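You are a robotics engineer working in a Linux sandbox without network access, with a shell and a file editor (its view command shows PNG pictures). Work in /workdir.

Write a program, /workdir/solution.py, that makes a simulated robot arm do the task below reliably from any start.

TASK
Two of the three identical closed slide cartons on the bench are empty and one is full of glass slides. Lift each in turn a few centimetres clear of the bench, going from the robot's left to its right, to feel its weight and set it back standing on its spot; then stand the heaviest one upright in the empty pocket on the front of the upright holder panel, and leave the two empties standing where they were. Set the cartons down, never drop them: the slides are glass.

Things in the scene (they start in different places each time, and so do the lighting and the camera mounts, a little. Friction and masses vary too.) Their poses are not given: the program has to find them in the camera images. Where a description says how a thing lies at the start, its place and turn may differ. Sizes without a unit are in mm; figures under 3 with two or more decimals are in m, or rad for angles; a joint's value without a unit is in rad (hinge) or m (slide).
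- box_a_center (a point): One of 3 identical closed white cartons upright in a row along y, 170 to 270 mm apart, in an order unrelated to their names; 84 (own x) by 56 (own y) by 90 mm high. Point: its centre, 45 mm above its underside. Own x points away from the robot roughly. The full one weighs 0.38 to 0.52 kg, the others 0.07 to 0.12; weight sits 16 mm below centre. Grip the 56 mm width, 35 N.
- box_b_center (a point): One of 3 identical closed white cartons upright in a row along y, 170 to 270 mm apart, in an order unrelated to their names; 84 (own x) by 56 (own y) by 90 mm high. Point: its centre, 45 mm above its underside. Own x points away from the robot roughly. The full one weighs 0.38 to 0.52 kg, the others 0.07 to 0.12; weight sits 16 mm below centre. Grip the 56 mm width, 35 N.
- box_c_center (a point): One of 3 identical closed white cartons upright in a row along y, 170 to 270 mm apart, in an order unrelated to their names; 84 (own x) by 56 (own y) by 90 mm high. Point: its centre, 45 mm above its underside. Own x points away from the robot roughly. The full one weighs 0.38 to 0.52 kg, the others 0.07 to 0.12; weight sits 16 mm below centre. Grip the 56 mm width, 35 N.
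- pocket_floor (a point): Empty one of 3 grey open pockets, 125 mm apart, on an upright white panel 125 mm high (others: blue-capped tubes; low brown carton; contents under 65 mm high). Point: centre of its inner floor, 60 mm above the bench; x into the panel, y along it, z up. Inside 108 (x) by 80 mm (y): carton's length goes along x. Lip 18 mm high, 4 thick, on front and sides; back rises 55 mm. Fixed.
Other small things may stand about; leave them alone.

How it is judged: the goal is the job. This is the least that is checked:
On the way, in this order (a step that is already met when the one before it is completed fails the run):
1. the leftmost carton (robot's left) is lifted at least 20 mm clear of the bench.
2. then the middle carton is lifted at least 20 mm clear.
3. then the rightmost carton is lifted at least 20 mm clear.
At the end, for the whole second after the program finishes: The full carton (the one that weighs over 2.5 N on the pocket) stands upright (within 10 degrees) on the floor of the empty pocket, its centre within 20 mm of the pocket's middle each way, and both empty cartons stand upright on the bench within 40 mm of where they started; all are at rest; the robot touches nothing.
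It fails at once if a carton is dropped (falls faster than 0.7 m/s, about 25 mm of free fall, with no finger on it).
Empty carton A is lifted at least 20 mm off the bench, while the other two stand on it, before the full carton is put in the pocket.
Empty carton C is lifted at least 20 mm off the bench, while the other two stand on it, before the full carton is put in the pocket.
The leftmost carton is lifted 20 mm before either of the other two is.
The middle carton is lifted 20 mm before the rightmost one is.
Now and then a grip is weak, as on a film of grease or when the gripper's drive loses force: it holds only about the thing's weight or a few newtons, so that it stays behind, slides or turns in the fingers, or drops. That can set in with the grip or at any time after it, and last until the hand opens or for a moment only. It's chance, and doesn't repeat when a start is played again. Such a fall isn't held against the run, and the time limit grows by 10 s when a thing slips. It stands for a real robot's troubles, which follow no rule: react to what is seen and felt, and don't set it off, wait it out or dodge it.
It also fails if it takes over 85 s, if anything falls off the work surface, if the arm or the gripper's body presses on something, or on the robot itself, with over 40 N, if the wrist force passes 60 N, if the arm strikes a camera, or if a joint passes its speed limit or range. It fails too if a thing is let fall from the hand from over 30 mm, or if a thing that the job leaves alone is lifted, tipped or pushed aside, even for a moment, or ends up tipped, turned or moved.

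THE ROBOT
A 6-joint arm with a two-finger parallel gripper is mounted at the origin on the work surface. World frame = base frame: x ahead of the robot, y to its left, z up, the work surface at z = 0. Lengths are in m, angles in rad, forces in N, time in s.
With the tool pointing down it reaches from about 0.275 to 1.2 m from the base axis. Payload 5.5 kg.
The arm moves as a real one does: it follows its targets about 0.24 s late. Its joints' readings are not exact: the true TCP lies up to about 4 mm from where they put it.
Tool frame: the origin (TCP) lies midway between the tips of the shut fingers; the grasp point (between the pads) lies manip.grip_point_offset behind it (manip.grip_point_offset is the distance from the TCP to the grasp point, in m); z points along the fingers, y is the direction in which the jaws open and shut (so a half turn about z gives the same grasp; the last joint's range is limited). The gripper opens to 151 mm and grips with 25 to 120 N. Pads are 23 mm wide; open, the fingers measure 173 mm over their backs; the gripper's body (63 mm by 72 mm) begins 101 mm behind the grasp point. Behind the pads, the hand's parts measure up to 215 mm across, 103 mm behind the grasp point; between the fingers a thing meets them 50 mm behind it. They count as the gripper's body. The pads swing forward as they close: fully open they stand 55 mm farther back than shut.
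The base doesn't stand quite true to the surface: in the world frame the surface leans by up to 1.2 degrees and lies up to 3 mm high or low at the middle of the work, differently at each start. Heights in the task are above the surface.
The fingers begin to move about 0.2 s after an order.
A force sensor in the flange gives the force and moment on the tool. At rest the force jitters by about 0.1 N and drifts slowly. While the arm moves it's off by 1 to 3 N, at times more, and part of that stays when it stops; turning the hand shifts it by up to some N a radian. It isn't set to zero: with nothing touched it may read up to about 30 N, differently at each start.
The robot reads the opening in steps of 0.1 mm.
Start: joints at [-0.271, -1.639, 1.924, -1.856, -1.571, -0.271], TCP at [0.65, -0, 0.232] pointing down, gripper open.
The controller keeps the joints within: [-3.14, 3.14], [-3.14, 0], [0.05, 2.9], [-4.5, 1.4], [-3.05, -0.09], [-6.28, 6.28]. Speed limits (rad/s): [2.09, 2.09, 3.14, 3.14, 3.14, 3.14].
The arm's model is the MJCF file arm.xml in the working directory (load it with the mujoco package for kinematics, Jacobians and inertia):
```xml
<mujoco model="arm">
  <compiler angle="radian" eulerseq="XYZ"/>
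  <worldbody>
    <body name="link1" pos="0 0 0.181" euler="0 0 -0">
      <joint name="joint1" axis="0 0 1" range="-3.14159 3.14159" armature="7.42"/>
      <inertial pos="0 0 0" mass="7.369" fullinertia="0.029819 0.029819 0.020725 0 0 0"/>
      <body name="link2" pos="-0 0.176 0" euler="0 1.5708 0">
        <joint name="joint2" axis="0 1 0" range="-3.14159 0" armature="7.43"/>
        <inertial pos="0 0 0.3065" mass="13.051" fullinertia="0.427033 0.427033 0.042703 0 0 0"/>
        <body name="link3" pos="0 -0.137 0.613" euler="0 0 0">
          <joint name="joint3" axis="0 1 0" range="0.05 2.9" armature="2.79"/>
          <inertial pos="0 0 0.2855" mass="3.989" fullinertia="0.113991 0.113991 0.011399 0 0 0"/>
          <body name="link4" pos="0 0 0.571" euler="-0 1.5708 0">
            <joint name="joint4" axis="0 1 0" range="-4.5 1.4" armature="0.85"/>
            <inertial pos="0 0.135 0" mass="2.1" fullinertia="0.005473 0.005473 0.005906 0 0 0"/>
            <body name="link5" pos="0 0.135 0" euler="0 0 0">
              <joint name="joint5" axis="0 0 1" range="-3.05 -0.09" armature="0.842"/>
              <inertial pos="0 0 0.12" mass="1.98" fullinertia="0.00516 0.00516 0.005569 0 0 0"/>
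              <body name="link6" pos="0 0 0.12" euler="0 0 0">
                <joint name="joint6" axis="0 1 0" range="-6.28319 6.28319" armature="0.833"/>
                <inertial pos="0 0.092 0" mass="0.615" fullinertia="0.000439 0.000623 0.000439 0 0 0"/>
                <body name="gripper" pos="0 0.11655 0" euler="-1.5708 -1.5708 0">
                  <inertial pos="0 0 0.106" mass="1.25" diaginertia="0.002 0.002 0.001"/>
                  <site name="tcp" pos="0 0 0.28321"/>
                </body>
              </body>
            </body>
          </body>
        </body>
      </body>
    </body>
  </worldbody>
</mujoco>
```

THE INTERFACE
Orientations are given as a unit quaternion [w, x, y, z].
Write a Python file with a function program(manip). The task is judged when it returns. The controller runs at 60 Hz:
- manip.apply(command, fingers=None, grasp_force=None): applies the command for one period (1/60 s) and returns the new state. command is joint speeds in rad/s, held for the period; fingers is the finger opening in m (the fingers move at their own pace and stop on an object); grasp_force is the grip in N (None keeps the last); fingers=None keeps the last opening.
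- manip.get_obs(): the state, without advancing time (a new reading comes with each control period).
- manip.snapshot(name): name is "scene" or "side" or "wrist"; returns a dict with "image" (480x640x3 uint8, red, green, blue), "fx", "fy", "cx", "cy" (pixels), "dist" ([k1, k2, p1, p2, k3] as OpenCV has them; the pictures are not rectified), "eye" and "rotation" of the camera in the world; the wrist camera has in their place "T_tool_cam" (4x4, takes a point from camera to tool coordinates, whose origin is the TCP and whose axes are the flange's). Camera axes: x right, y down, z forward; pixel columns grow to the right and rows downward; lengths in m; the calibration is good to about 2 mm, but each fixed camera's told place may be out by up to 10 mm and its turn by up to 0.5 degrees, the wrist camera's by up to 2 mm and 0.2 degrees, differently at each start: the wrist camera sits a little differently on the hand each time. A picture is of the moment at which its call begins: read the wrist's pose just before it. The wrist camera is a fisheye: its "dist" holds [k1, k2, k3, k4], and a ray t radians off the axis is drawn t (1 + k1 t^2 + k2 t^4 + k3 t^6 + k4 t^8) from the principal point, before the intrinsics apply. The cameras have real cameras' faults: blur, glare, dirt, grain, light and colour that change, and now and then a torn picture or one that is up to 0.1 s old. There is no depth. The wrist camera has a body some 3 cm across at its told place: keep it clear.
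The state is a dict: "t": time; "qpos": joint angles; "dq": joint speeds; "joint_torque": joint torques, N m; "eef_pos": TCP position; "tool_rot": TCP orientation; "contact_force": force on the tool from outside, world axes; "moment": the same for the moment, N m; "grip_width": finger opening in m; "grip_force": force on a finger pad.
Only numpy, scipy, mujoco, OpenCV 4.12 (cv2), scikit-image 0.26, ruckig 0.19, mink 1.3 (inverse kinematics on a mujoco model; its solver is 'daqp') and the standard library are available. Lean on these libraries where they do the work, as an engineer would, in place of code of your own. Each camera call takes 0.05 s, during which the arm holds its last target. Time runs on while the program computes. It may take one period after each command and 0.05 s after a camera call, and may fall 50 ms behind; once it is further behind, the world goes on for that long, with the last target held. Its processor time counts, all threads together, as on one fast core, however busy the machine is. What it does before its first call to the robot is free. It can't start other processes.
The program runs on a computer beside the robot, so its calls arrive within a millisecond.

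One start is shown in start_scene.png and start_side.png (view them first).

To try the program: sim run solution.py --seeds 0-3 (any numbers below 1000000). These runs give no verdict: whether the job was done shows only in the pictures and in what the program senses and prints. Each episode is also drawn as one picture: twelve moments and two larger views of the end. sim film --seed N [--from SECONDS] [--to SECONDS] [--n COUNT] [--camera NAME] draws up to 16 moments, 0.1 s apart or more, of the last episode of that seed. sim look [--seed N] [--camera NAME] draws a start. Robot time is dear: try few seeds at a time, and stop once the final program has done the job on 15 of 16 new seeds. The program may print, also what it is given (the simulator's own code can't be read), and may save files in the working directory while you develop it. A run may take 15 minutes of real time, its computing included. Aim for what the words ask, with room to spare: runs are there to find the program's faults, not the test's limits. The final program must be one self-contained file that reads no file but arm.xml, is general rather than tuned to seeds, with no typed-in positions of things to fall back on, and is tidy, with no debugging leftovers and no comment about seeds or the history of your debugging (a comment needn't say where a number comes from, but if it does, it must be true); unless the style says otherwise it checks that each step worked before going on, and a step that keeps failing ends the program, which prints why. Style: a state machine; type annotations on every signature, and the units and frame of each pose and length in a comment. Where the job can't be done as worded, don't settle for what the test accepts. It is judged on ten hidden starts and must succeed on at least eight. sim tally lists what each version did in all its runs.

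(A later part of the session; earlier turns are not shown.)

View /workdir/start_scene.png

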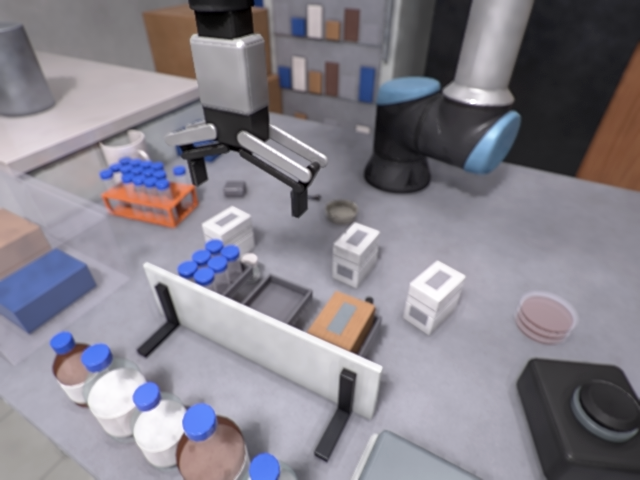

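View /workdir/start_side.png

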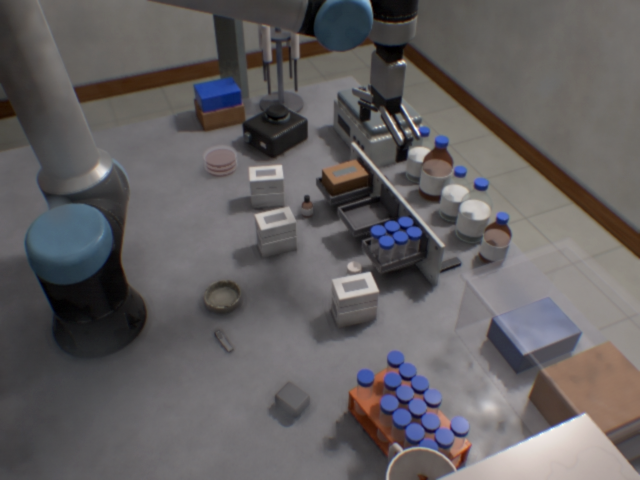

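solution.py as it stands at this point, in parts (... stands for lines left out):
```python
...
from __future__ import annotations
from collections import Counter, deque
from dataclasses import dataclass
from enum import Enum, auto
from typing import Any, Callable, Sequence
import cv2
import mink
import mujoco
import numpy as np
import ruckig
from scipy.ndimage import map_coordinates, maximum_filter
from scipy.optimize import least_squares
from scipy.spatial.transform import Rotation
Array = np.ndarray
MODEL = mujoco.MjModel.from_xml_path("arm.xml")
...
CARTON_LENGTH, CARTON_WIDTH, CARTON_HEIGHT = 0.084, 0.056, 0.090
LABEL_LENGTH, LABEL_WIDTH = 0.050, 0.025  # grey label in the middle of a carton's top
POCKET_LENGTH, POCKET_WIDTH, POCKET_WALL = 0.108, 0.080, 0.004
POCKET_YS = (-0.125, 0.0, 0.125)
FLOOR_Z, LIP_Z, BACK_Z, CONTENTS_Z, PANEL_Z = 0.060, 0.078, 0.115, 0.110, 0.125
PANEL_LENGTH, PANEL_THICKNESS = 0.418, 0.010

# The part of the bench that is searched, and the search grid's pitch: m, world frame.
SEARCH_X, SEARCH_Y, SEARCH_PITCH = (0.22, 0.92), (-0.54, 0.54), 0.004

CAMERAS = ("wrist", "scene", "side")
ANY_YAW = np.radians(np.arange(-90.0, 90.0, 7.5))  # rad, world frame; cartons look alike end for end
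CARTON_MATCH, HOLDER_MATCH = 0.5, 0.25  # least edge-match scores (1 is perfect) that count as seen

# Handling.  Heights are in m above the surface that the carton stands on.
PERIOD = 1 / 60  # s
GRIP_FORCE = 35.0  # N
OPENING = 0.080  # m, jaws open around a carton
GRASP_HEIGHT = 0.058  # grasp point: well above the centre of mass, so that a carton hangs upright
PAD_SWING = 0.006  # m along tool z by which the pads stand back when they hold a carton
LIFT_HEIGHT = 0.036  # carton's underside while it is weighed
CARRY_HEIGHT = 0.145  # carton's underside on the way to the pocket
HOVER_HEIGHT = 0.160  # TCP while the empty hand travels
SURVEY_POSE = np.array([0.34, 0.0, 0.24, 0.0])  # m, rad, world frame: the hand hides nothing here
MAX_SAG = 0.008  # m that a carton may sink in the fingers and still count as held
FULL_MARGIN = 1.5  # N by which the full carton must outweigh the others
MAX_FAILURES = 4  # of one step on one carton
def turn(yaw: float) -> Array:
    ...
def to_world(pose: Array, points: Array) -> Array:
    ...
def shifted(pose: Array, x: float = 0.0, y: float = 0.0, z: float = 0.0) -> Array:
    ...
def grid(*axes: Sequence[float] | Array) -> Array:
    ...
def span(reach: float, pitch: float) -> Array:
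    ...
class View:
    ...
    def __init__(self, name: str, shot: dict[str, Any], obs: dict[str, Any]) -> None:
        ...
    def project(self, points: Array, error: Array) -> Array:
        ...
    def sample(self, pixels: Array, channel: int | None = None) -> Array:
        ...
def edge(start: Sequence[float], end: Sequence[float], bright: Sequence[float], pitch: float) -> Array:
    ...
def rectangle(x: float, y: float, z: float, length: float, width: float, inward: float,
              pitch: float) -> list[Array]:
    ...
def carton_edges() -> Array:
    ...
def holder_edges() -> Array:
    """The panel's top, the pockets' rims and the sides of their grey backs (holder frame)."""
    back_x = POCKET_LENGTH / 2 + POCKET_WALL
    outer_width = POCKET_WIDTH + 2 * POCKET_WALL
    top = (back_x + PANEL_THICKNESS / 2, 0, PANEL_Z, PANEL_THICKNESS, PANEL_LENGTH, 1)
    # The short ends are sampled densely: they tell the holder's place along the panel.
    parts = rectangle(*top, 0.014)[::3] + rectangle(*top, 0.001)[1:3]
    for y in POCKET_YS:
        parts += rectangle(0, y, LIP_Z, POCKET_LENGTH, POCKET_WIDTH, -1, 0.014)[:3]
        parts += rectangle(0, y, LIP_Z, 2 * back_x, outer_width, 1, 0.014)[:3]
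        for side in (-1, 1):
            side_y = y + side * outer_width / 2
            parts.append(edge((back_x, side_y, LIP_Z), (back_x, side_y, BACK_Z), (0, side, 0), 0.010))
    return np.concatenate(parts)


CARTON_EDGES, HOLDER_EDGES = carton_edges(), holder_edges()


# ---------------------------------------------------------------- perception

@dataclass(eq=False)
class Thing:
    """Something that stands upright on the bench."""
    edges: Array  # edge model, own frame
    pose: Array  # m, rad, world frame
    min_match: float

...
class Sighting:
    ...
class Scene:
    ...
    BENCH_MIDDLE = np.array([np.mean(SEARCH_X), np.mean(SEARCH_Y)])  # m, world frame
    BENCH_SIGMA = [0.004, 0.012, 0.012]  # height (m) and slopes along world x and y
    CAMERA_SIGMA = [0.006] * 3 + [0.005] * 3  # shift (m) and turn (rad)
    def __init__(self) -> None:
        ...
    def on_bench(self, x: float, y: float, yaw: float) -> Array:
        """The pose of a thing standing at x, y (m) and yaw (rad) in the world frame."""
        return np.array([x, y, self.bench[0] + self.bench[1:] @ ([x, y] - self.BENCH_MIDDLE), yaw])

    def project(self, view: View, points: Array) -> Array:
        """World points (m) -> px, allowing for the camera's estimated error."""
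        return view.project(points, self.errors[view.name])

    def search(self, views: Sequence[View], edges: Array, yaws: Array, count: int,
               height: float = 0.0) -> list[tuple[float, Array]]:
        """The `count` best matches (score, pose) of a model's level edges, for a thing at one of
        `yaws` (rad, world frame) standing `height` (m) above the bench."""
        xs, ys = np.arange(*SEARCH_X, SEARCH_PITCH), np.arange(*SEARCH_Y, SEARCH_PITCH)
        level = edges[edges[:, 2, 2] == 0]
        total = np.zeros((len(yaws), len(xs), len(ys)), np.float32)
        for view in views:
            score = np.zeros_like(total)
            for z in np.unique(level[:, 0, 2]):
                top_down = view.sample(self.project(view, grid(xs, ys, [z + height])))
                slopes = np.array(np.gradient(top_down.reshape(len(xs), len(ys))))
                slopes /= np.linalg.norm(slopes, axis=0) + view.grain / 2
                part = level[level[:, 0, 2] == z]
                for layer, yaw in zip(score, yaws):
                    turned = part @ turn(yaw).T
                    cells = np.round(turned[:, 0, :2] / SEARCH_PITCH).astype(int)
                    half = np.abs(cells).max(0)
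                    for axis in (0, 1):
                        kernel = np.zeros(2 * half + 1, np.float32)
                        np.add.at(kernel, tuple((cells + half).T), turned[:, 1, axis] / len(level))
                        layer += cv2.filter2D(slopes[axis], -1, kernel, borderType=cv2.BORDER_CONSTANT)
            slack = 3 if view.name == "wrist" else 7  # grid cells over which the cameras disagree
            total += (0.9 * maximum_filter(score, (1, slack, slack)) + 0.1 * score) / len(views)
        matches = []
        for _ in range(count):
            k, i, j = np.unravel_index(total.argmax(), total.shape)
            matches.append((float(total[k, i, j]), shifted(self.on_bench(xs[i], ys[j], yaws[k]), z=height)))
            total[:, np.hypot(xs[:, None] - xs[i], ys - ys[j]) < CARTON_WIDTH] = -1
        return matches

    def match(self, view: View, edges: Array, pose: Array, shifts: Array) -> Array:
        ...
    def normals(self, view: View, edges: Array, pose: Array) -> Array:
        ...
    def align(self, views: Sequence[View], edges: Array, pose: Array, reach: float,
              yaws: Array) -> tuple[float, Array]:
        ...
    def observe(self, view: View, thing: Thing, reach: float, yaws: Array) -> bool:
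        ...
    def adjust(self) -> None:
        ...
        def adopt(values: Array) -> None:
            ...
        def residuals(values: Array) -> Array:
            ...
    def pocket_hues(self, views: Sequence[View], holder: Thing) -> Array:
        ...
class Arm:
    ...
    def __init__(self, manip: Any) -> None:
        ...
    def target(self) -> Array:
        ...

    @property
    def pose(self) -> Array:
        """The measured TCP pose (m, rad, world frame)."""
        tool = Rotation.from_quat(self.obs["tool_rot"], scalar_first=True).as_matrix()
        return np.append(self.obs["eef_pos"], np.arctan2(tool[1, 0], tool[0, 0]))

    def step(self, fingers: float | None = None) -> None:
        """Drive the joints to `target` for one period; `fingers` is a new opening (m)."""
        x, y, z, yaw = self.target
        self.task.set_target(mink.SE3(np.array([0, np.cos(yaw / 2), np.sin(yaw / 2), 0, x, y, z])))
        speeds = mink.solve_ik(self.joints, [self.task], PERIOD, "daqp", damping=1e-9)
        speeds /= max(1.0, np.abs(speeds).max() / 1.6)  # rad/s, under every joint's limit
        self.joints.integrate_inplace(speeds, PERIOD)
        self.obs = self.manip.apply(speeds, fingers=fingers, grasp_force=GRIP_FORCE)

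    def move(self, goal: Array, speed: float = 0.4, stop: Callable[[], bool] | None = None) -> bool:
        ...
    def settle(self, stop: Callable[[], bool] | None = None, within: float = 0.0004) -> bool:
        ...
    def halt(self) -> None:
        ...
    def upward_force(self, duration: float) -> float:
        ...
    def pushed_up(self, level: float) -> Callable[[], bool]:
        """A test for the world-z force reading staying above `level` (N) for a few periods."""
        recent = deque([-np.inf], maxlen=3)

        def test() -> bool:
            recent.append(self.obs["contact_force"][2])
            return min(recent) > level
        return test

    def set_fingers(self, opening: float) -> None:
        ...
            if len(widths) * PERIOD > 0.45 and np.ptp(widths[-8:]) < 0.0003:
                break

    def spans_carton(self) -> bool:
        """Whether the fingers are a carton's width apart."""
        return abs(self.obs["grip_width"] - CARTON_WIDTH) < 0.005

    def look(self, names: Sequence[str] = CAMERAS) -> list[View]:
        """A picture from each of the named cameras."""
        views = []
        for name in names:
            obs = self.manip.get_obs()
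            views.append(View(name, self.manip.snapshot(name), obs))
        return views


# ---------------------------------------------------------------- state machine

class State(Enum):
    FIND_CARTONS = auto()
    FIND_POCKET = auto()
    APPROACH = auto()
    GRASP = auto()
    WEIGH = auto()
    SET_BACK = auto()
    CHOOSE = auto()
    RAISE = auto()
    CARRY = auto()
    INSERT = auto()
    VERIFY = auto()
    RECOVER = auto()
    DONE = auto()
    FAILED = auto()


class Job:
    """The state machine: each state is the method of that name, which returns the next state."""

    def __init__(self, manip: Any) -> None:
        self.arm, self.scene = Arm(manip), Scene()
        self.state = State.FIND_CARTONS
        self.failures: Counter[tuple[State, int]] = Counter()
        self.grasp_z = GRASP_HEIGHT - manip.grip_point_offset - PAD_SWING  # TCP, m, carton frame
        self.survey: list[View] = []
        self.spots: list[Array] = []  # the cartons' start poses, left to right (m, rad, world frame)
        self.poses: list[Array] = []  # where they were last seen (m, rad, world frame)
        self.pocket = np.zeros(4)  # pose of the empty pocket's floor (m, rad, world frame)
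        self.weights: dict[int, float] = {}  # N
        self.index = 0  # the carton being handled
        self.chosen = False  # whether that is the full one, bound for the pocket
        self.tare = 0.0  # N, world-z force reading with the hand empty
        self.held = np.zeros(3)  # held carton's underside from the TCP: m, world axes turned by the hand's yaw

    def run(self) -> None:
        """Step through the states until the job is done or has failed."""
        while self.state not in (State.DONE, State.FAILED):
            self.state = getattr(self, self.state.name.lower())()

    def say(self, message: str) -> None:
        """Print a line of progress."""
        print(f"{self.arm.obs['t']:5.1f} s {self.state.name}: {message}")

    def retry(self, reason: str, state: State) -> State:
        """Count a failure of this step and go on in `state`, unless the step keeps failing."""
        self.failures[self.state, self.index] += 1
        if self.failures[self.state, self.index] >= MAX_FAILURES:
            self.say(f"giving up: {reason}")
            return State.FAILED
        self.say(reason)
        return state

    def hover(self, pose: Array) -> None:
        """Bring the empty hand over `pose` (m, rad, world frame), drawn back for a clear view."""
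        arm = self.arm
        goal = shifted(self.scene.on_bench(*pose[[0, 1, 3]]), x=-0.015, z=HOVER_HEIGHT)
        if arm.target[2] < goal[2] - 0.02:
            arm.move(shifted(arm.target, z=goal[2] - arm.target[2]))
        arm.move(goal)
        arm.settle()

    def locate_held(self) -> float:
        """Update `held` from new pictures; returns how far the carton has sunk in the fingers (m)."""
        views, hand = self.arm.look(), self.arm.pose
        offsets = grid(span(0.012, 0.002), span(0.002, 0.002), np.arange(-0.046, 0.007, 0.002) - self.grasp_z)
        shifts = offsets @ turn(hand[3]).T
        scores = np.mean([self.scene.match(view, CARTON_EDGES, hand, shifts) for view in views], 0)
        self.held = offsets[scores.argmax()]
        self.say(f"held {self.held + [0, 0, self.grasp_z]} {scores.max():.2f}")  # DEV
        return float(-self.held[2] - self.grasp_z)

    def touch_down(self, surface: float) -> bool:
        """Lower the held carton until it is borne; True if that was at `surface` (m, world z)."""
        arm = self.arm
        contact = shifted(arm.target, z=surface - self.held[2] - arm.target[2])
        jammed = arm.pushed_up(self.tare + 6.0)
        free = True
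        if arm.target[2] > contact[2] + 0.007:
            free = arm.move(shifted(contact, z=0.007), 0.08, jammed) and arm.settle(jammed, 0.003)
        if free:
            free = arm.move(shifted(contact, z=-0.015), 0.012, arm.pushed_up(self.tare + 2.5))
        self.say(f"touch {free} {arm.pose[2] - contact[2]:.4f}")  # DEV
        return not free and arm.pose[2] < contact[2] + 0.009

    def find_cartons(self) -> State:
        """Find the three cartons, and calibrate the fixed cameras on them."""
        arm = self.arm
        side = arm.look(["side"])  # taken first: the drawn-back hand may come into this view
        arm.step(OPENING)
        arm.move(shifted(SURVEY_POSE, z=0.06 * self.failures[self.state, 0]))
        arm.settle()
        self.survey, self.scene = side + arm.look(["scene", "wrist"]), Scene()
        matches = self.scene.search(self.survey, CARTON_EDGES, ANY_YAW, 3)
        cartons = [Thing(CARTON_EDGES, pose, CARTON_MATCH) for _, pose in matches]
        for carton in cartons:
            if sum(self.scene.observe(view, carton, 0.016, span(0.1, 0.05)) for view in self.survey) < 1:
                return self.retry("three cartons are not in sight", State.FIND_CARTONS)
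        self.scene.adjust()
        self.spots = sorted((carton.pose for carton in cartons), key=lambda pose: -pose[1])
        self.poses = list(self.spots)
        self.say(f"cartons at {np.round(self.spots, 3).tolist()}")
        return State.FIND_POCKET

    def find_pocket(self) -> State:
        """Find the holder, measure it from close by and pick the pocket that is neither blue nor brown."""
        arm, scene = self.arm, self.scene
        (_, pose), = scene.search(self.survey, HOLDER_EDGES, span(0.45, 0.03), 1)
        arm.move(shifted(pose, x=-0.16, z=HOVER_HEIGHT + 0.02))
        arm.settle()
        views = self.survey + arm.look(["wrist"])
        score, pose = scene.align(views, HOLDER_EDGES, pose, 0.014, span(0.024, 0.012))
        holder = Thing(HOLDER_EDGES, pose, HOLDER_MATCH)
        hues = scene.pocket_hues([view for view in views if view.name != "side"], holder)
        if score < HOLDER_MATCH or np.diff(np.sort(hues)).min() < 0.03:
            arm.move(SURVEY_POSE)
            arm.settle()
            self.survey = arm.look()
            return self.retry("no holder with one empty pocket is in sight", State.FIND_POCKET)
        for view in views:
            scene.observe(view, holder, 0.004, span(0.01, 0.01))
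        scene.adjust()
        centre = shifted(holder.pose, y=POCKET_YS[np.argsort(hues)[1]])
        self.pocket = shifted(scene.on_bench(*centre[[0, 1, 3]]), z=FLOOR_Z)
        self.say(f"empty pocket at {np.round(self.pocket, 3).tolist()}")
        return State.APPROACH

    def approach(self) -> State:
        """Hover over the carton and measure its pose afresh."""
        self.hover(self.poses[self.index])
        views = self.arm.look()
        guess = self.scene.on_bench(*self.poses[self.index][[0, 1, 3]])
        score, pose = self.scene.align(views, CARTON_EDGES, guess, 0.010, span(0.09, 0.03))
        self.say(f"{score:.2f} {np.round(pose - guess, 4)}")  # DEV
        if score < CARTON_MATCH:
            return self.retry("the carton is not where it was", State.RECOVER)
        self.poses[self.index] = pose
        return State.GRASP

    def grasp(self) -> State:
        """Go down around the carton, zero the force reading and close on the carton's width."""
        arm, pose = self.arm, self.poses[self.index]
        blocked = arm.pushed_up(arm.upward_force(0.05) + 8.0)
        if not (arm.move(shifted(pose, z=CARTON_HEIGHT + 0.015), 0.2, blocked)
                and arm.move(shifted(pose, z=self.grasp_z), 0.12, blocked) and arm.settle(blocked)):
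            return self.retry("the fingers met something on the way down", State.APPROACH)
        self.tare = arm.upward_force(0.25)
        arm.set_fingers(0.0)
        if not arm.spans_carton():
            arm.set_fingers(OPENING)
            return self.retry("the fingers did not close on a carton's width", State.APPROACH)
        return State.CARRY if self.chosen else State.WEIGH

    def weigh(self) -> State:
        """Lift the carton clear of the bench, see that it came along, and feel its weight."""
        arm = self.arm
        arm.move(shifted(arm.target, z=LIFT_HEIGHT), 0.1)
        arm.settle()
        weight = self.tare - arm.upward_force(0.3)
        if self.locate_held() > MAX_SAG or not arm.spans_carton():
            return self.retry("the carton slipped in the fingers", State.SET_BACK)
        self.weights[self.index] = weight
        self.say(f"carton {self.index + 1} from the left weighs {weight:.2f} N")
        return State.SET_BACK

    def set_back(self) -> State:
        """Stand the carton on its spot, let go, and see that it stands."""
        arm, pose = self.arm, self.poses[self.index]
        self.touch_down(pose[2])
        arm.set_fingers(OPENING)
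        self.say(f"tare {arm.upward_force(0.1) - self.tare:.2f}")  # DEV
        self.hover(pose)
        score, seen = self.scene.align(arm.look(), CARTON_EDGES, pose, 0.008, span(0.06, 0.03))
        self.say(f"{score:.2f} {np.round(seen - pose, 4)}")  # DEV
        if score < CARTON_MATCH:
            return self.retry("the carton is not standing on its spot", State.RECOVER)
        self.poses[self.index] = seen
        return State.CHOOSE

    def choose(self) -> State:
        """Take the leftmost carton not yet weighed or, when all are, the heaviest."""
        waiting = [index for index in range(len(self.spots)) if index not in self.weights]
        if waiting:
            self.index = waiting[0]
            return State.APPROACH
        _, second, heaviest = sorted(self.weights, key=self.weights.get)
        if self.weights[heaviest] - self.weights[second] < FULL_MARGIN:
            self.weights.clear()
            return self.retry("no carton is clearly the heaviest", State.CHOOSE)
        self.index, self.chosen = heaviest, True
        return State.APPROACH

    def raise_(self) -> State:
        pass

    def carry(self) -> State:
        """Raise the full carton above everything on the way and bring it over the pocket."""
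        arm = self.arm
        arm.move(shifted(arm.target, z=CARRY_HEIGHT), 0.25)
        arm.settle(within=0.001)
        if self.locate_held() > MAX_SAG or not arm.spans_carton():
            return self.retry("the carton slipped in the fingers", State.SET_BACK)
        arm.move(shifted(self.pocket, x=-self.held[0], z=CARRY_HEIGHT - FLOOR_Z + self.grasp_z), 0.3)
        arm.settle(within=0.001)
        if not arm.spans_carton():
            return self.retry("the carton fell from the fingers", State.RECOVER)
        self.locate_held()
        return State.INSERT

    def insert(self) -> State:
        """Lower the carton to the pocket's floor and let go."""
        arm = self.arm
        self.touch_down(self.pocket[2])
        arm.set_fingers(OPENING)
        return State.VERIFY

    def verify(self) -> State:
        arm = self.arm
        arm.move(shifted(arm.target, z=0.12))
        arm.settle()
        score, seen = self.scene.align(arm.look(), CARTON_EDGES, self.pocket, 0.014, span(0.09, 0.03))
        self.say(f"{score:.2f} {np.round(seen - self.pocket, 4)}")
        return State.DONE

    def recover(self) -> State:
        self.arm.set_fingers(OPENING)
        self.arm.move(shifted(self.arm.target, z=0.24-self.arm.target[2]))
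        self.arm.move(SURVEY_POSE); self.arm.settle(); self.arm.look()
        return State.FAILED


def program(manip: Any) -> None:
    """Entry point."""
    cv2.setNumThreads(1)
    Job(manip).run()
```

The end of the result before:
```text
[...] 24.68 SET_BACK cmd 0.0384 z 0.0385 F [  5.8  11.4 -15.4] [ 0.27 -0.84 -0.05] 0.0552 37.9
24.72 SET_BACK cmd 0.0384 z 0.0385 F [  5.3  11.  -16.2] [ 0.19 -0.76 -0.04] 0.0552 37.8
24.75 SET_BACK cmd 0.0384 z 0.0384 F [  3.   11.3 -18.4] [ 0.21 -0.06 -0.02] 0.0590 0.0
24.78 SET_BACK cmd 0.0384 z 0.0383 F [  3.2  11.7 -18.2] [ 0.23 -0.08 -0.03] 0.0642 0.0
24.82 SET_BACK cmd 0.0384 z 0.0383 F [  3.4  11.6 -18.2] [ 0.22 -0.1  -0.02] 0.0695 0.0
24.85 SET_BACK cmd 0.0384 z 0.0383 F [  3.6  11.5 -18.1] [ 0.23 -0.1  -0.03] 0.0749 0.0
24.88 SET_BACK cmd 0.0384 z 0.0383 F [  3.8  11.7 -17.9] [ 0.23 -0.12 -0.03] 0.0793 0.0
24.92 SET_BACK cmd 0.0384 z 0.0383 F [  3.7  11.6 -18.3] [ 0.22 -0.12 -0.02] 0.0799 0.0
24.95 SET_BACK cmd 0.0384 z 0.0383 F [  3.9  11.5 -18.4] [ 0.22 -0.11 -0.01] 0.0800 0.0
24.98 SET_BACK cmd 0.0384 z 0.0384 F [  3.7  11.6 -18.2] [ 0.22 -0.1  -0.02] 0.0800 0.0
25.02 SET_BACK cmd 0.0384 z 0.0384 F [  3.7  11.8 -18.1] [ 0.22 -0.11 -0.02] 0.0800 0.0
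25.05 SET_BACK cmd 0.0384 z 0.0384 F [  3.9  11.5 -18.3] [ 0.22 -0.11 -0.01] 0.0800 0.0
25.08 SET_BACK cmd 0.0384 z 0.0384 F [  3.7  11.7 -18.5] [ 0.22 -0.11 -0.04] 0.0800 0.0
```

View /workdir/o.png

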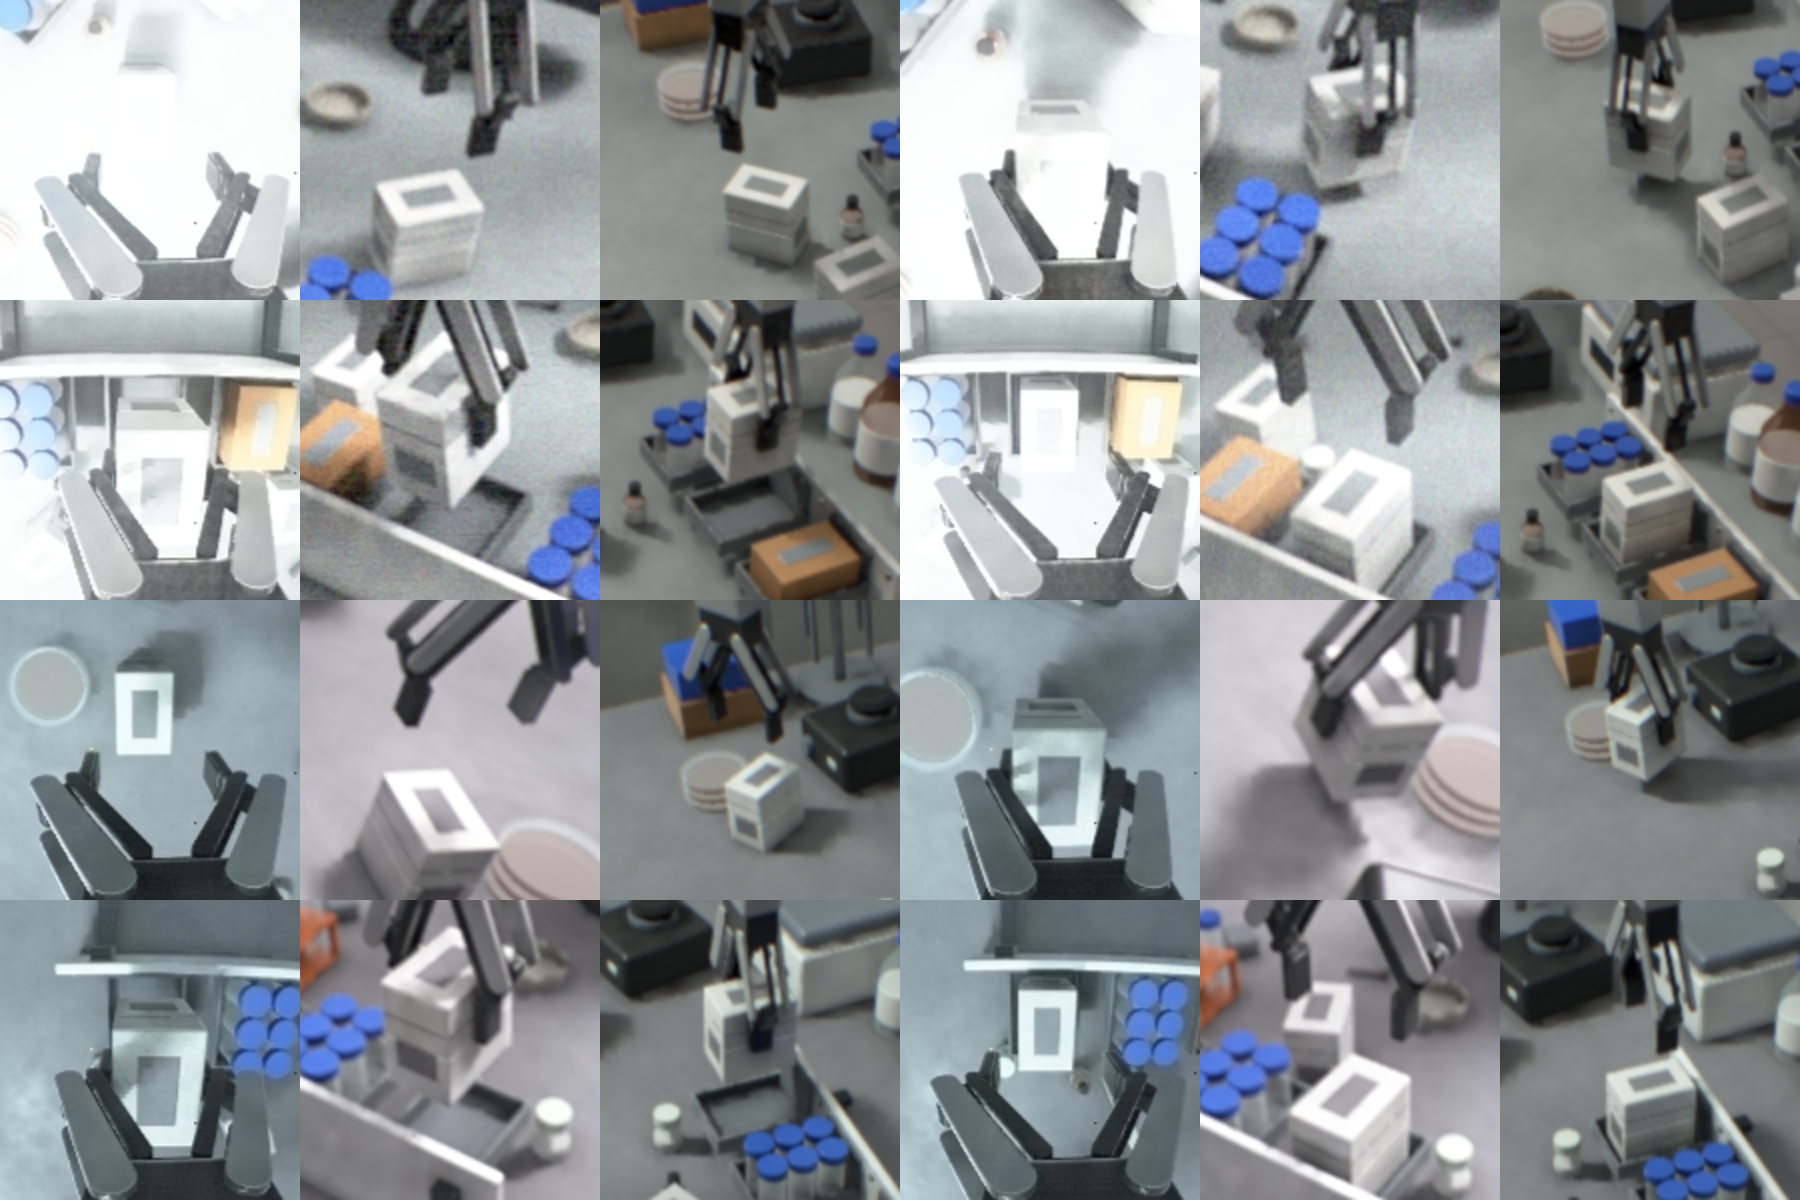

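```bash
cd /workdir; python - <<'E'
s=open('solution.py').read()
def rep(a,b):
    global s
    assert s.count(a)==1,a
    s=s.replace(a,b)
s=s[:s.index("# ---------------------------------------------------------------- state machine")]
rep("CARTON_MATCH, HOLDER_MATCH = 0.5, 0.25  # least edge-match scores (1 is perfect) that count as seen",
"# Least edge-match scores (1 is perfect) that count as seen; the fingers hide part of a held carton.\nCARTON_MATCH, HELD_MATCH, HOLDER_MATCH = 0.4, 0.3, 0.25\nHUE_GAP = 0.03  # least difference in colour between any two pockets, see Scene.pocket_hues")
rep("MAX_SAG =","SPOT_TOLERANCE = 0.015  # m, level distance within which a carton counts as on its spot\nMAX_SAG =")
rep("    min_match: float\n","    min_match: float  # least edge-match score that counts as seen\n")
rep('''yaws: Array, count: int,
               height: float = 0.0) -> list[tuple[float, Array]]:
        """The `count` best matches (score, pose) of a model's level edges, for a thing at one of
        `yaws` (rad, world frame) standing `height` (m) above the bench."""''','''yaws: Array, count: int) -> list[Array]:
        """The `count` poses (m, rad, world frame) on the bench, each at one of `yaws` (rad), at
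        which the model's level edges match best."""''')
rep("[z + height]","[z]")
rep("matches.append((float(total[k, i, j]), shifted(self.on_bench(xs[i], ys[j], yaws[k]), z=height)))","matches.append(self.on_bench(xs[i], ys[j], yaws[k]))")
rep('''staying above `level` (N) for a few periods."""
        recent = deque([-np.inf], maxlen=3)''','''staying above `level` (N) for two periods."""
        recent = deque([-np.inf], maxlen=2)''')
rep('''    def look(self''','''    def grip_is_weak(self) -> bool:
        """Whether the pads press far less than they were ordered to."""
        return self.obs["grip_force"] < GRIP_FORCE / 2

    def grip_returned(self) -> Callable[[], bool]:
        """A test for a grip that was weak being firm again."""
        was_weak = self.grip_is_weak()

        def test() -> bool:
            nonlocal was_weak
            was_weak = was_weak or self.grip_is_weak()
            return was_weak and not self.grip_is_weak()
        return test

    def look(self''')
rep('''    def step(self, fingers''','''    def at_height(self, z: float) -> Array:
        """`target` with its height replaced by `z` (m, world frame)."""
        return shifted(self.target, z=z - self.target[2])

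    def step(self, fingers''')
s+='''# ---------------------------------------------------------------- state machine

class State(Enum):
    """FIND_CARTONS and FIND_POCKET come first.  Each carton then goes through CHOOSE, APPROACH,
    GRASP, WEIGH and SET_BACK, and last the full one through CHOOSE, APPROACH, GRASP, WEIGH,
    CARRY, INSERT and VERIFY.  BRING_BACK and RECOVER deal with trouble."""
    FIND_CARTONS = auto()
    FIND_POCKET = auto()
    CHOOSE = auto()
    APPROACH = auto()
    GRASP = auto()
    WEIGH = auto()
    SET_BACK = auto()
    CARRY = auto()
    INSERT = auto()
    VERIFY = auto()
    BRING_BACK = auto()
    RECOVER = auto()
    DONE = auto()
    FAILED = auto()


class Job:
    """The state machine: each state is the method of that name, which returns the next state."""

    def __init__(self, manip: Any) -> None:
        self.arm, self.scene = Arm(manip), Scene()
        self.state = State.FIND_CARTONS
        self.failures: Counter[tuple[State, int]] = Counter()
        self.grasp_z = GRASP_HEIGHT - manip.grip_point_offset - PAD_SWING  # TCP: m, carton frame
        self.survey: list[View] = []
        self.cartons: list[Thing] = []  # left to right, each where it was last seen standing
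        self.spots: list[Array] = []  # the poses they are set back to (m, rad, world frame)
        self.pocket = np.zeros(4)  # pose of the empty pocket's floor (m, rad, world frame)
        self.weights: dict[int, float] = {}  # N
        self.index = 0  # the carton being handled
        self.chosen = False  # whether that is the full one, bound for the pocket
        self.tare = 0.0  # N, world-z force reading with the hand empty
        self.lead = 0.0  # m along tool x from the TCP to the held carton's middle
        self.sag = 0.0  # m along tool z that the held carton has sunk in the fingers

    @property
    def carton(self) -> Thing:
        """The carton being handled."""
        return self.cartons[self.index]

    def run(self) -> None:
        """Step through the states until the job is done or has failed."""
        while self.state not in (State.DONE, State.FAILED):
            self.state = getattr(self, self.state.name.lower())()

    def say(self, message: str) -> None:
        """Print a line of progress."""
        print(f"{self.arm.obs['t']:5.1f} s {self.state.name}: {message}")

    def retry(self, reason: str, state: State) -> State:
        """Count a failure of this step and go on in `state`, unless the step keeps failing."""
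        self.failures[self.state, self.index] += 1
        if self.failures[self.state, self.index] >= MAX_FAILURES:
            self.say(f"giving up: {reason}")
            return State.FAILED
        self.say(reason)
        return state

    # Actions that the states share.

    def look_from(self, goal: Array, names: Sequence[str] = CAMERAS) -> list[View]:
        """Take the empty hand to the TCP pose `goal` (m, rad, world frame) and take pictures."""
        arm = self.arm
        if arm.target[2] < goal[2] - 0.02:
            arm.move(arm.at_height(goal[2]))
        arm.move(goal)
        arm.settle()
        return arm.look(names)

    def see_carton_at(self, pose: Array, reach: float) -> bool:
        """Hover over `pose` (m, rad, world frame), drawn back for a clear view.  If the carton
        stands within `reach` (m) of it, update the carton's pose and return True."""
        views = self.look_from(shifted(pose, x=-0.015, z=HOVER_HEIGHT))
        score, seen = self.scene.align(views, CARTON_EDGES, pose, reach, span(0.12, 0.04))
        if score >= CARTON_MATCH:
            self.carton.pose = seen
        return score >= CARTON_MATCH

    def see_held_carton(self) -> bool:
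        """If the carton is felt and seen between the fingers, update `lead` and `sag` and return True."""
        views, hand = self.arm.look(), self.arm.pose
        offsets = grid(span(0.012, 0.002), span(0.004, 0.002), np.arange(-0.046, 0.011, 0.002))
        pose, shifts = shifted(hand, z=-self.grasp_z), offsets @ turn(hand[3]).T
        scores = np.mean([self.scene.match(view, CARTON_EDGES, pose, shifts) for view in views], 0)
        if scores.max() < HELD_MATCH or not self.arm.spans_carton():
            return False
        self.lead, _, rise = offsets[scores.argmax()]
        self.sag = -rise
        return True

    def touch_down(self, surface: float) -> bool:
        """Lower the held carton until it is borne; True if that is on `surface` (m, world z)."""
        arm = self.arm
        level = surface + self.grasp_z  # m, world z of the TCP when a carton without sag lands
        for _ in range(MAX_FAILURES):
            near = arm.at_height(min(arm.target[2], level + self.sag + 0.006))
            jammed, regripped = arm.pushed_up(self.tare + 5.0), arm.grip_returned()

            def upset() -> bool:
                return jammed() or regripped() or not arm.spans_carton()

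            if arm.move(near, 0.06, upset) and arm.settle(upset, 0.002):
                break
            if not (regripped() and self.see_held_carton()):
                break
        borne = arm.pushed_up(self.tare + 2.0)
        felt = not arm.move(arm.at_height(level - 0.006), 0.008, lambda: borne() or not arm.spans_carton())
        if arm.grip_is_weak():
            self.say("the grip is weak")
        # A weak grip slides on the carton without pressing it down, so the cameras have the last word.
        if not (felt and abs(arm.pose[2] - self.sag - level) < 0.005) and not self.see_held_carton():
            return False
        return arm.pose[2] - self.sag - level < 0.008

    def hand_over(self, pose: Array) -> Array:
        """The TCP pose, at the present height, that holds the carton over `pose` (m, rad, world frame)."""
        return shifted(pose, x=-self.lead, z=self.arm.target[2] - pose[2])

    def carry_pose(self) -> Array:
        """The TCP pose (m, rad, world frame) straight above, where the held carton clears everything."""
        return self.arm.at_height(self.pocket[2] - FLOOR_Z + CARRY_HEIGHT + self.grasp_z + self.sag)

    # The states.

    def find_cartons(self) -> State:
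        """Find the three cartons, and calibrate the fixed cameras on them."""
        side = self.arm.look(["side"])  # taken first: the drawn-back hand may come into this view
        self.arm.step(OPENING)
        vantage = shifted(SURVEY_POSE, z=0.06 * self.failures[self.state, self.index])
        self.survey = side + self.look_from(vantage, ["scene", "wrist"])
        scene = self.scene = Scene()
        cartons = [Thing(CARTON_EDGES, pose, CARTON_MATCH)
                   for pose in scene.search(self.survey, CARTON_EDGES, ANY_YAW, 3)]
        for carton in cartons:
            if not sum(scene.observe(view, carton, 0.016, span(0.1, 0.05)) for view in self.survey):
                return self.retry("three cartons are not in sight", State.FIND_CARTONS)
        scene.adjust()
        for carton in cartons:
            if scene.align(self.survey, CARTON_EDGES, carton.pose, 0.002, np.zeros(1))[0] < CARTON_MATCH:
                return self.retry("the cameras disagree about a carton", State.FIND_CARTONS)
        self.cartons = sorted(cartons, key=lambda carton: -carton.pose[1])
        return State.FIND_POCKET

    def find_pocket(self) -> State:
        """Find the holder, measure it from close by and pick the pocket that is neither blue nor brown."""
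        scene = self.scene
        pose = scene.search(self.survey, HOLDER_EDGES, span(0.45, 0.03), 1)[0]
        views = self.survey + self.look_from(shifted(pose, x=-0.16, z=HOVER_HEIGHT + 0.02), ["wrist"])
        score, pose = scene.align(views, HOLDER_EDGES, pose, 0.014, span(0.024, 0.012))
        holder = Thing(HOLDER_EDGES, pose, HOLDER_MATCH)
        # From the side, one pocket's contents hide part of the next pocket.
        hues = scene.pocket_hues([view for view in views if view.name != "side"], holder)
        if score < HOLDER_MATCH or np.diff(np.sort(hues)).min() < HUE_GAP:
            self.survey = self.look_from(SURVEY_POSE)
            return self.retry("no holder with one empty pocket is in sight", State.FIND_POCKET)
        for view in views:
            scene.observe(view, holder, 0.010, span(0.01, 0.01))
        scene.adjust()
        centre = shifted(holder.pose, y=POCKET_YS[np.argsort(hues)[1]])
        self.pocket = shifted(scene.on_bench(*centre[[0, 1, 3]]), z=FLOOR_Z)
        self.spots = [carton.pose for carton in self.cartons]
        return State.CHOOSE

    def choose(self) -> State:
        """Take the leftmost carton not yet weighed or, when all are, the heaviest."""
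        waiting = [index for index in range(len(self.cartons)) if index not in self.weights]
        self.chosen = not waiting
        if waiting:
            self.index = waiting[0]
            return State.APPROACH
        self.index = max(self.weights, key=self.weights.get)
        if not self.is_full():
            self.weights.clear()
            return self.retry("no carton is clearly the heaviest", State.CHOOSE)
        return State.APPROACH

    def is_full(self) -> bool:
        """Whether the carton being handled clearly outweighs the others."""
        others = [weight for index, weight in self.weights.items() if index != self.index]
        return self.weights[self.index] > max(others) + FULL_MARGIN

    def approach(self) -> State:
        """Hover over the carton and measure its pose afresh."""
        if not self.see_carton_at(self.carton.pose, 0.010):
            return self.retry("the carton is not where it was", State.RECOVER)
        return State.GRASP

    def grasp(self) -> State:
        """Go down around the carton, zero the force reading and close on the carton's width."""
        arm, pose = self.arm, self.carton.pose
        blocked = arm.pushed_up(arm.upward_force(0.05) + 8.0)
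        if not (arm.move(shifted(pose, z=CARTON_HEIGHT + 0.015), 0.2, blocked)
                and arm.move(shifted(pose, z=self.grasp_z), 0.1, blocked) and arm.settle(blocked)):
            return self.retry("the fingers met something on the way down", State.APPROACH)
        self.tare, self.lead, self.sag = arm.upward_force(0.25), 0.0, 0.0
        arm.set_fingers(0.0)
        if not arm.spans_carton():
            arm.set_fingers(OPENING)
            return self.retry("the fingers did not close on a carton's width", State.APPROACH)
        return State.WEIGH

    def weigh(self) -> State:
        """Lift the carton clear of the bench, feel its weight and see that it came along."""
        arm = self.arm
        arm.move(shifted(arm.target, z=LIFT_HEIGHT), 0.1)
        arm.settle()
        weight = self.tare - arm.upward_force(0.3)
        if not self.see_held_carton() or self.sag > MAX_SAG:
            return self.retry("the carton slipped in the fingers", State.SET_BACK)
        self.weights[self.index] = weight
        self.say(f"carton {self.index + 1} from the left, lifted {1e3 * (LIFT_HEIGHT - self.sag):.0f} mm, "
                 f"weighs {weight:.1f} N")
        if self.chosen and not self.is_full():
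            return self.retry("the carton no longer feels full", State.SET_BACK)
        return State.CARRY if self.chosen else State.SET_BACK

    def set_back(self) -> State:
        """Stand the carton on its spot, let go, and see that it stands."""
        arm, spot = self.arm, self.spots[self.index]
        if level_distance(self.carton.pose, spot) > SPOT_TOLERANCE and self.sag <= MAX_SAG:
            arm.move(self.hand_over(spot), 0.1)
            arm.settle()
        if not self.touch_down(spot[2]) and arm.spans_carton() and not self.is_borne():
            return self.retry("the carton has not reached the bench", State.SET_BACK)
        arm.set_fingers(OPENING)
        if not self.see_carton_at(spot, SPOT_TOLERANCE):
            return self.retry("the carton is not standing on its spot", State.RECOVER)
        return State.CHOOSE

    def is_borne(self) -> bool:
        """Whether nothing hangs on the hand."""
        return self.arm.upward_force(0.2) > self.tare - 0.5

    def carry(self) -> State:
        """Raise the full carton above everything on the way and bring it over the pocket."""
        arm = self.arm
        risen = arm.move(self.carry_pose(), 0.2, arm.grip_is_weak) and arm.settle(arm.grip_is_weak, 0.001)
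        if not self.see_held_carton() or self.sag > MAX_SAG or not risen:
            return self.retry("the grip gave way on the way up", State.SET_BACK)
        arm.move(self.hand_over(self.pocket), 0.3)
        arm.settle(within=0.001)
        if not self.see_held_carton():
            return self.retry("the carton is no longer upright in the fingers", State.BRING_BACK)
        return State.INSERT

    def insert(self) -> State:
        """Lower the carton to the pocket's floor and let go."""
        self.arm.move(self.hand_over(self.pocket), 0.05)
        if not self.touch_down(self.pocket[2]):
            return self.retry("the carton was not felt or seen to reach the pocket's floor", State.BRING_BACK)
        self.arm.set_fingers(OPENING)
        return State.VERIFY

    def verify(self) -> State:
        """With the hand drawn clear, see that every carton stands where it should."""
        if not self.see_carton_at(self.pocket, 0.014):
            return self.retry("the carton is not standing in the pocket", State.RECOVER)
        self.say(f"the full carton stands {1e3 * level_distance(self.carton.pose, self.pocket):.0f} mm "
                 "from the pocket's middle")
        views = self.look_from(shifted(SURVEY_POSE, z=0.06 * self.failures[self.state, self.index]))
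        for index, spot in enumerate(self.spots):
            if index != self.index:
                score, _ = self.scene.align(views, CARTON_EDGES, spot, SPOT_TOLERANCE, span(0.12, 0.04))
                if score < CARTON_MATCH:
                    return self.retry(f"carton {index + 1} is not seen on its spot", State.VERIFY)
        self.say("done, both empty cartons stand on their spots")
        return State.DONE

    def bring_back(self) -> State:
        """Take a carton that cannot go into the pocket as it is held back over its spot."""
        arm = self.arm
        if not arm.spans_carton():
            return self.retry("the carton fell from the fingers", State.RECOVER)
        arm.move(self.carry_pose(), 0.1)
        arm.move(self.hand_over(self.spots[self.index]), 0.3)
        arm.settle()
        self.see_held_carton()
        return State.SET_BACK

    def recover(self) -> State:
        """Look for a lost carton: in the pocket, on the pocket's rim, or upright on the bench."""
        scene = self.scene
        self.arm.set_fingers(OPENING)
        views = self.look_from(shifted(SURVEY_POSE, z=0.06 * self.failures[self.state, self.index]))
        others = [carton.pose for carton in self.cartons if carton is not self.carton]
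        matches = [scene.align(views, CARTON_EDGES, pose, 0.008, span(0.1, 0.05))
                   for pose in scene.search(views, CARTON_EDGES, ANY_YAW, 3)
                   if all(level_distance(pose, other) > CARTON_WIDTH / 2 for other in others)]
        if self.chosen:
            matches += [scene.align(views, CARTON_EDGES, shifted(self.pocket, z=z), 0.04, span(0.3, 0.1))
                        for z in np.linspace(0.0, LIP_Z - FLOOR_Z, 3)]
        score, pose = max(matches, key=lambda match: match[0])
        if score < CARTON_MATCH:
            return self.retry("the carton is not seen standing anywhere", State.RECOVER)
        self.carton.pose = pose
        if not self.chosen:
            self.weights.pop(self.index, None)  # weighing it again ends with it on its spot
        elif np.isclose(pose[2], self.pocket[2]) and level_distance(pose, self.pocket) < 0.017:
            return State.VERIFY
        elif pose[2] < self.pocket[2] - FLOOR_Z / 2:
            self.spots[self.index] = pose  # if it must be set down again, here is nearest
        return State.APPROACH


def program(manip: Any) -> None:
    """Do the job with the robot `manip`."""
    cv2.setNumThreads(1)
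    Job(manip).run()
'''
rep('''def grid(''','''def level_distance(pose: Array, other: Array) -> float:
    """Distance (m) between two poses in the world's x-y plane."""
    return float(np.linalg.norm(pose[:2] - other[:2]))


def grid(''')
import re
# keep the helpers together, ahead of the states
for name in ('is_full','is_borne'):
    m=re.search(r'    def %s\(.*?\n\n'%name,s,re.S); s=s.replace(m.group(0),''); rep("    # The states.\n",m.group(0)+"    # The states.\n")
rep("# Actions that the states share.","# Actions and tests that the states share.")
open('solution.py','w').write(s)
E
cat solution.py devtail.py > dev.py; sim run dev.py --seeds 3-8
```

```text
seed 3: ran (54.51 s, 1.84 s of it while the program computed)
  peaks (forces smoothed over 0.04 s; joint_speed as a share of its limit): {'wrist_N': 21.0, 'joint_speed': 0.51}
  printed:
     11.0 s WEIGH: carton 1 from the left, lifted 36 mm, weighs 1.3 N
     21.4 s WEIGH: carton 2 from the left, lifted 36 mm, weighs 2.0 N
     32.5 s WEIGH: carton 3 from the left, lifted 34 mm, weighs 5.0 N
     42.6 s WEIGH: carton 3 from the left, lifted 34 mm, weighs 5.2 N
     51.1 s VERIFY: the full carton stands 3 mm from the pocket's middle
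     52.9 s VERIFY: done, both empty cartons stand on their spots
    log 0.0809_0.9596
seed 4: ran (56.53 s, 2.0 s of it while the program computed)
  peaks (forces smoothed over 0.04 s; joint_speed as a share of its limit): {'wrist_N': 14.75, 'joint_speed': 0.48}
  printed:
     11.4 s WEIGH: carton 1 from the left, lifted 36 mm, weighs 2.0 N
     22.6 s WEIGH: carton 2 from the left, lifted 36 mm, weighs 4.0 N
     32.7 s WEIGH: carton 3 from the left, lifted 34 mm, weighs 2.0 N
     43.8 s WEIGH: carton 2 from the left, lifted 36 mm, weighs 4.3 N
     52.9 s VERIFY: the full carton stands 3 mm from the pocket's middle
     54.9 s VERIFY: done, both empty cartons stand on their spots
    log 0.1470_1.0133
seed 5: ran (63.9 s, 1.75 s of it while the program computed)
  peaks (forces smoothed over 0.04 s; joint_speed as a share of its limit): {'wrist_N': 13.62, 'joint_speed': 0.44}
  printed:
     11.0 s WEIGH: the carton slipped in the fingers
     19.3 s WEIGH: carton 1 from the left, lifted 36 mm, weighs 5.2 N
     29.6 s WEIGH: carton 2 from the left, lifted 36 mm, weighs 1.8 N
     39.7 s WEIGH: carton 3 from the left, lifted 36 mm, weighs 1.3 N
     51.2 s WEIGH: carton 1 from the left, lifted 36 mm, weighs 5.6 N
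     60.0 s VERIFY: the full carton stands 2 mm from the pocket's middle
     62.2 s VERIFY: done, both empty cartons stand on their spots
    log 0.1005_0.9781
seed 6: ran (56.06 s, 1.89 s of it while the program computed)
  peaks (forces smoothed over 0.04 s; joint_speed as a share of its limit): {'wrist_N': 12.63, 'joint_speed': 0.47}
  printed:
     11.9 s WEIGH: carton 1 from the left, lifted 32 mm, weighs 4.7 N
     22.1 s WEIGH: carton 2 from the left, lifted 36 mm, weighs 2.1 N
     32.3 s WEIGH: carton 3 from the left, lifted 36 mm, weighs 1.8 N
     43.9 s WEIGH: carton 1 from the left, lifted 34 mm, weighs 4.6 N
     52.4 s VERIFY: the full carton stands 1 mm from the pocket's middle
     54.4 s VERIFY: done, both empty cartons stand on their spots
    log 0.1334_0.9936
seed 7: ran (75.99 s, 2.06 s of it while the program computed)
  peaks (forces smoothed over 0.04 s; joint_speed as a share of its limit): {'wrist_N': 13.13, 'joint_speed': 0.43}
  printed:
     11.0 s WEIGH: the carton slipped in the fingers
     16.5 s SET_BACK: the grip is weak
     23.7 s WEIGH: carton 1 from the left, lifted 36 mm, weighs 2.0 N
     33.9 s WEIGH: the carton slipped in the fingers
     42.2 s WEIGH: carton 2 from the left, lifted 36 mm, weighs 5.1 N
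     52.7 s WEIGH: carton 3 from the left, lifted 34 mm, weighs 1.3 N
     64.1 s WEIGH: carton 2 from the left, lifted 36 mm, weighs 4.3 N
     72.5 s VERIFY: the full carton stands 1 mm from the pocket's middle
     74.2 s VERIFY: done, both empty cartons stand on their spots
    log 0.0928_0.9772
seed 8: ran (67.05 s, 1.8 s of it while the program computed)
  peaks (forces smoothed over 0.04 s; joint_speed as a share of its limit): {'wrist_N': 15.24, 'joint_speed': 0.4}
  printed:
     10.5 s WEIGH: the carton slipped in the fingers
     16.0 s SET_BACK: the grip is weak
     23.1 s WEIGH: carton 1 from the left, lifted 36 mm, weighs 1.6 N
     33.3 s WEIGH: carton 2 from the left, lifted 34 mm, weighs 1.6 N
     44.5 s WEIGH: carton 3 from the left, lifted 34 mm, weighs 4.6 N
     54.6 s WEIGH: carton 3 from the left, lifted 34 mm, weighs 5.1 N
     63.2 s VERIFY: the full carton stands 1 mm from the pocket's middle
     65.4 s VERIFY: done, both empty cartons stand on their spots
    log 0.1402_1.0185
seed 3 drawn, picture: /workdir/pics/film_21_3.png
seed 4 drawn, picture: /workdir/pics/film_21_4.png
seed 5 drawn, picture: /workdir/pics/film_21_5.png
seed 6 drawn, picture: /workdir/pics/film_21_6.png
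seed 7 drawn, picture: /workdir/pics/film_21_7.png
seed 8 drawn, picture: /workdir/pics/film_21_8.png
6 run
```

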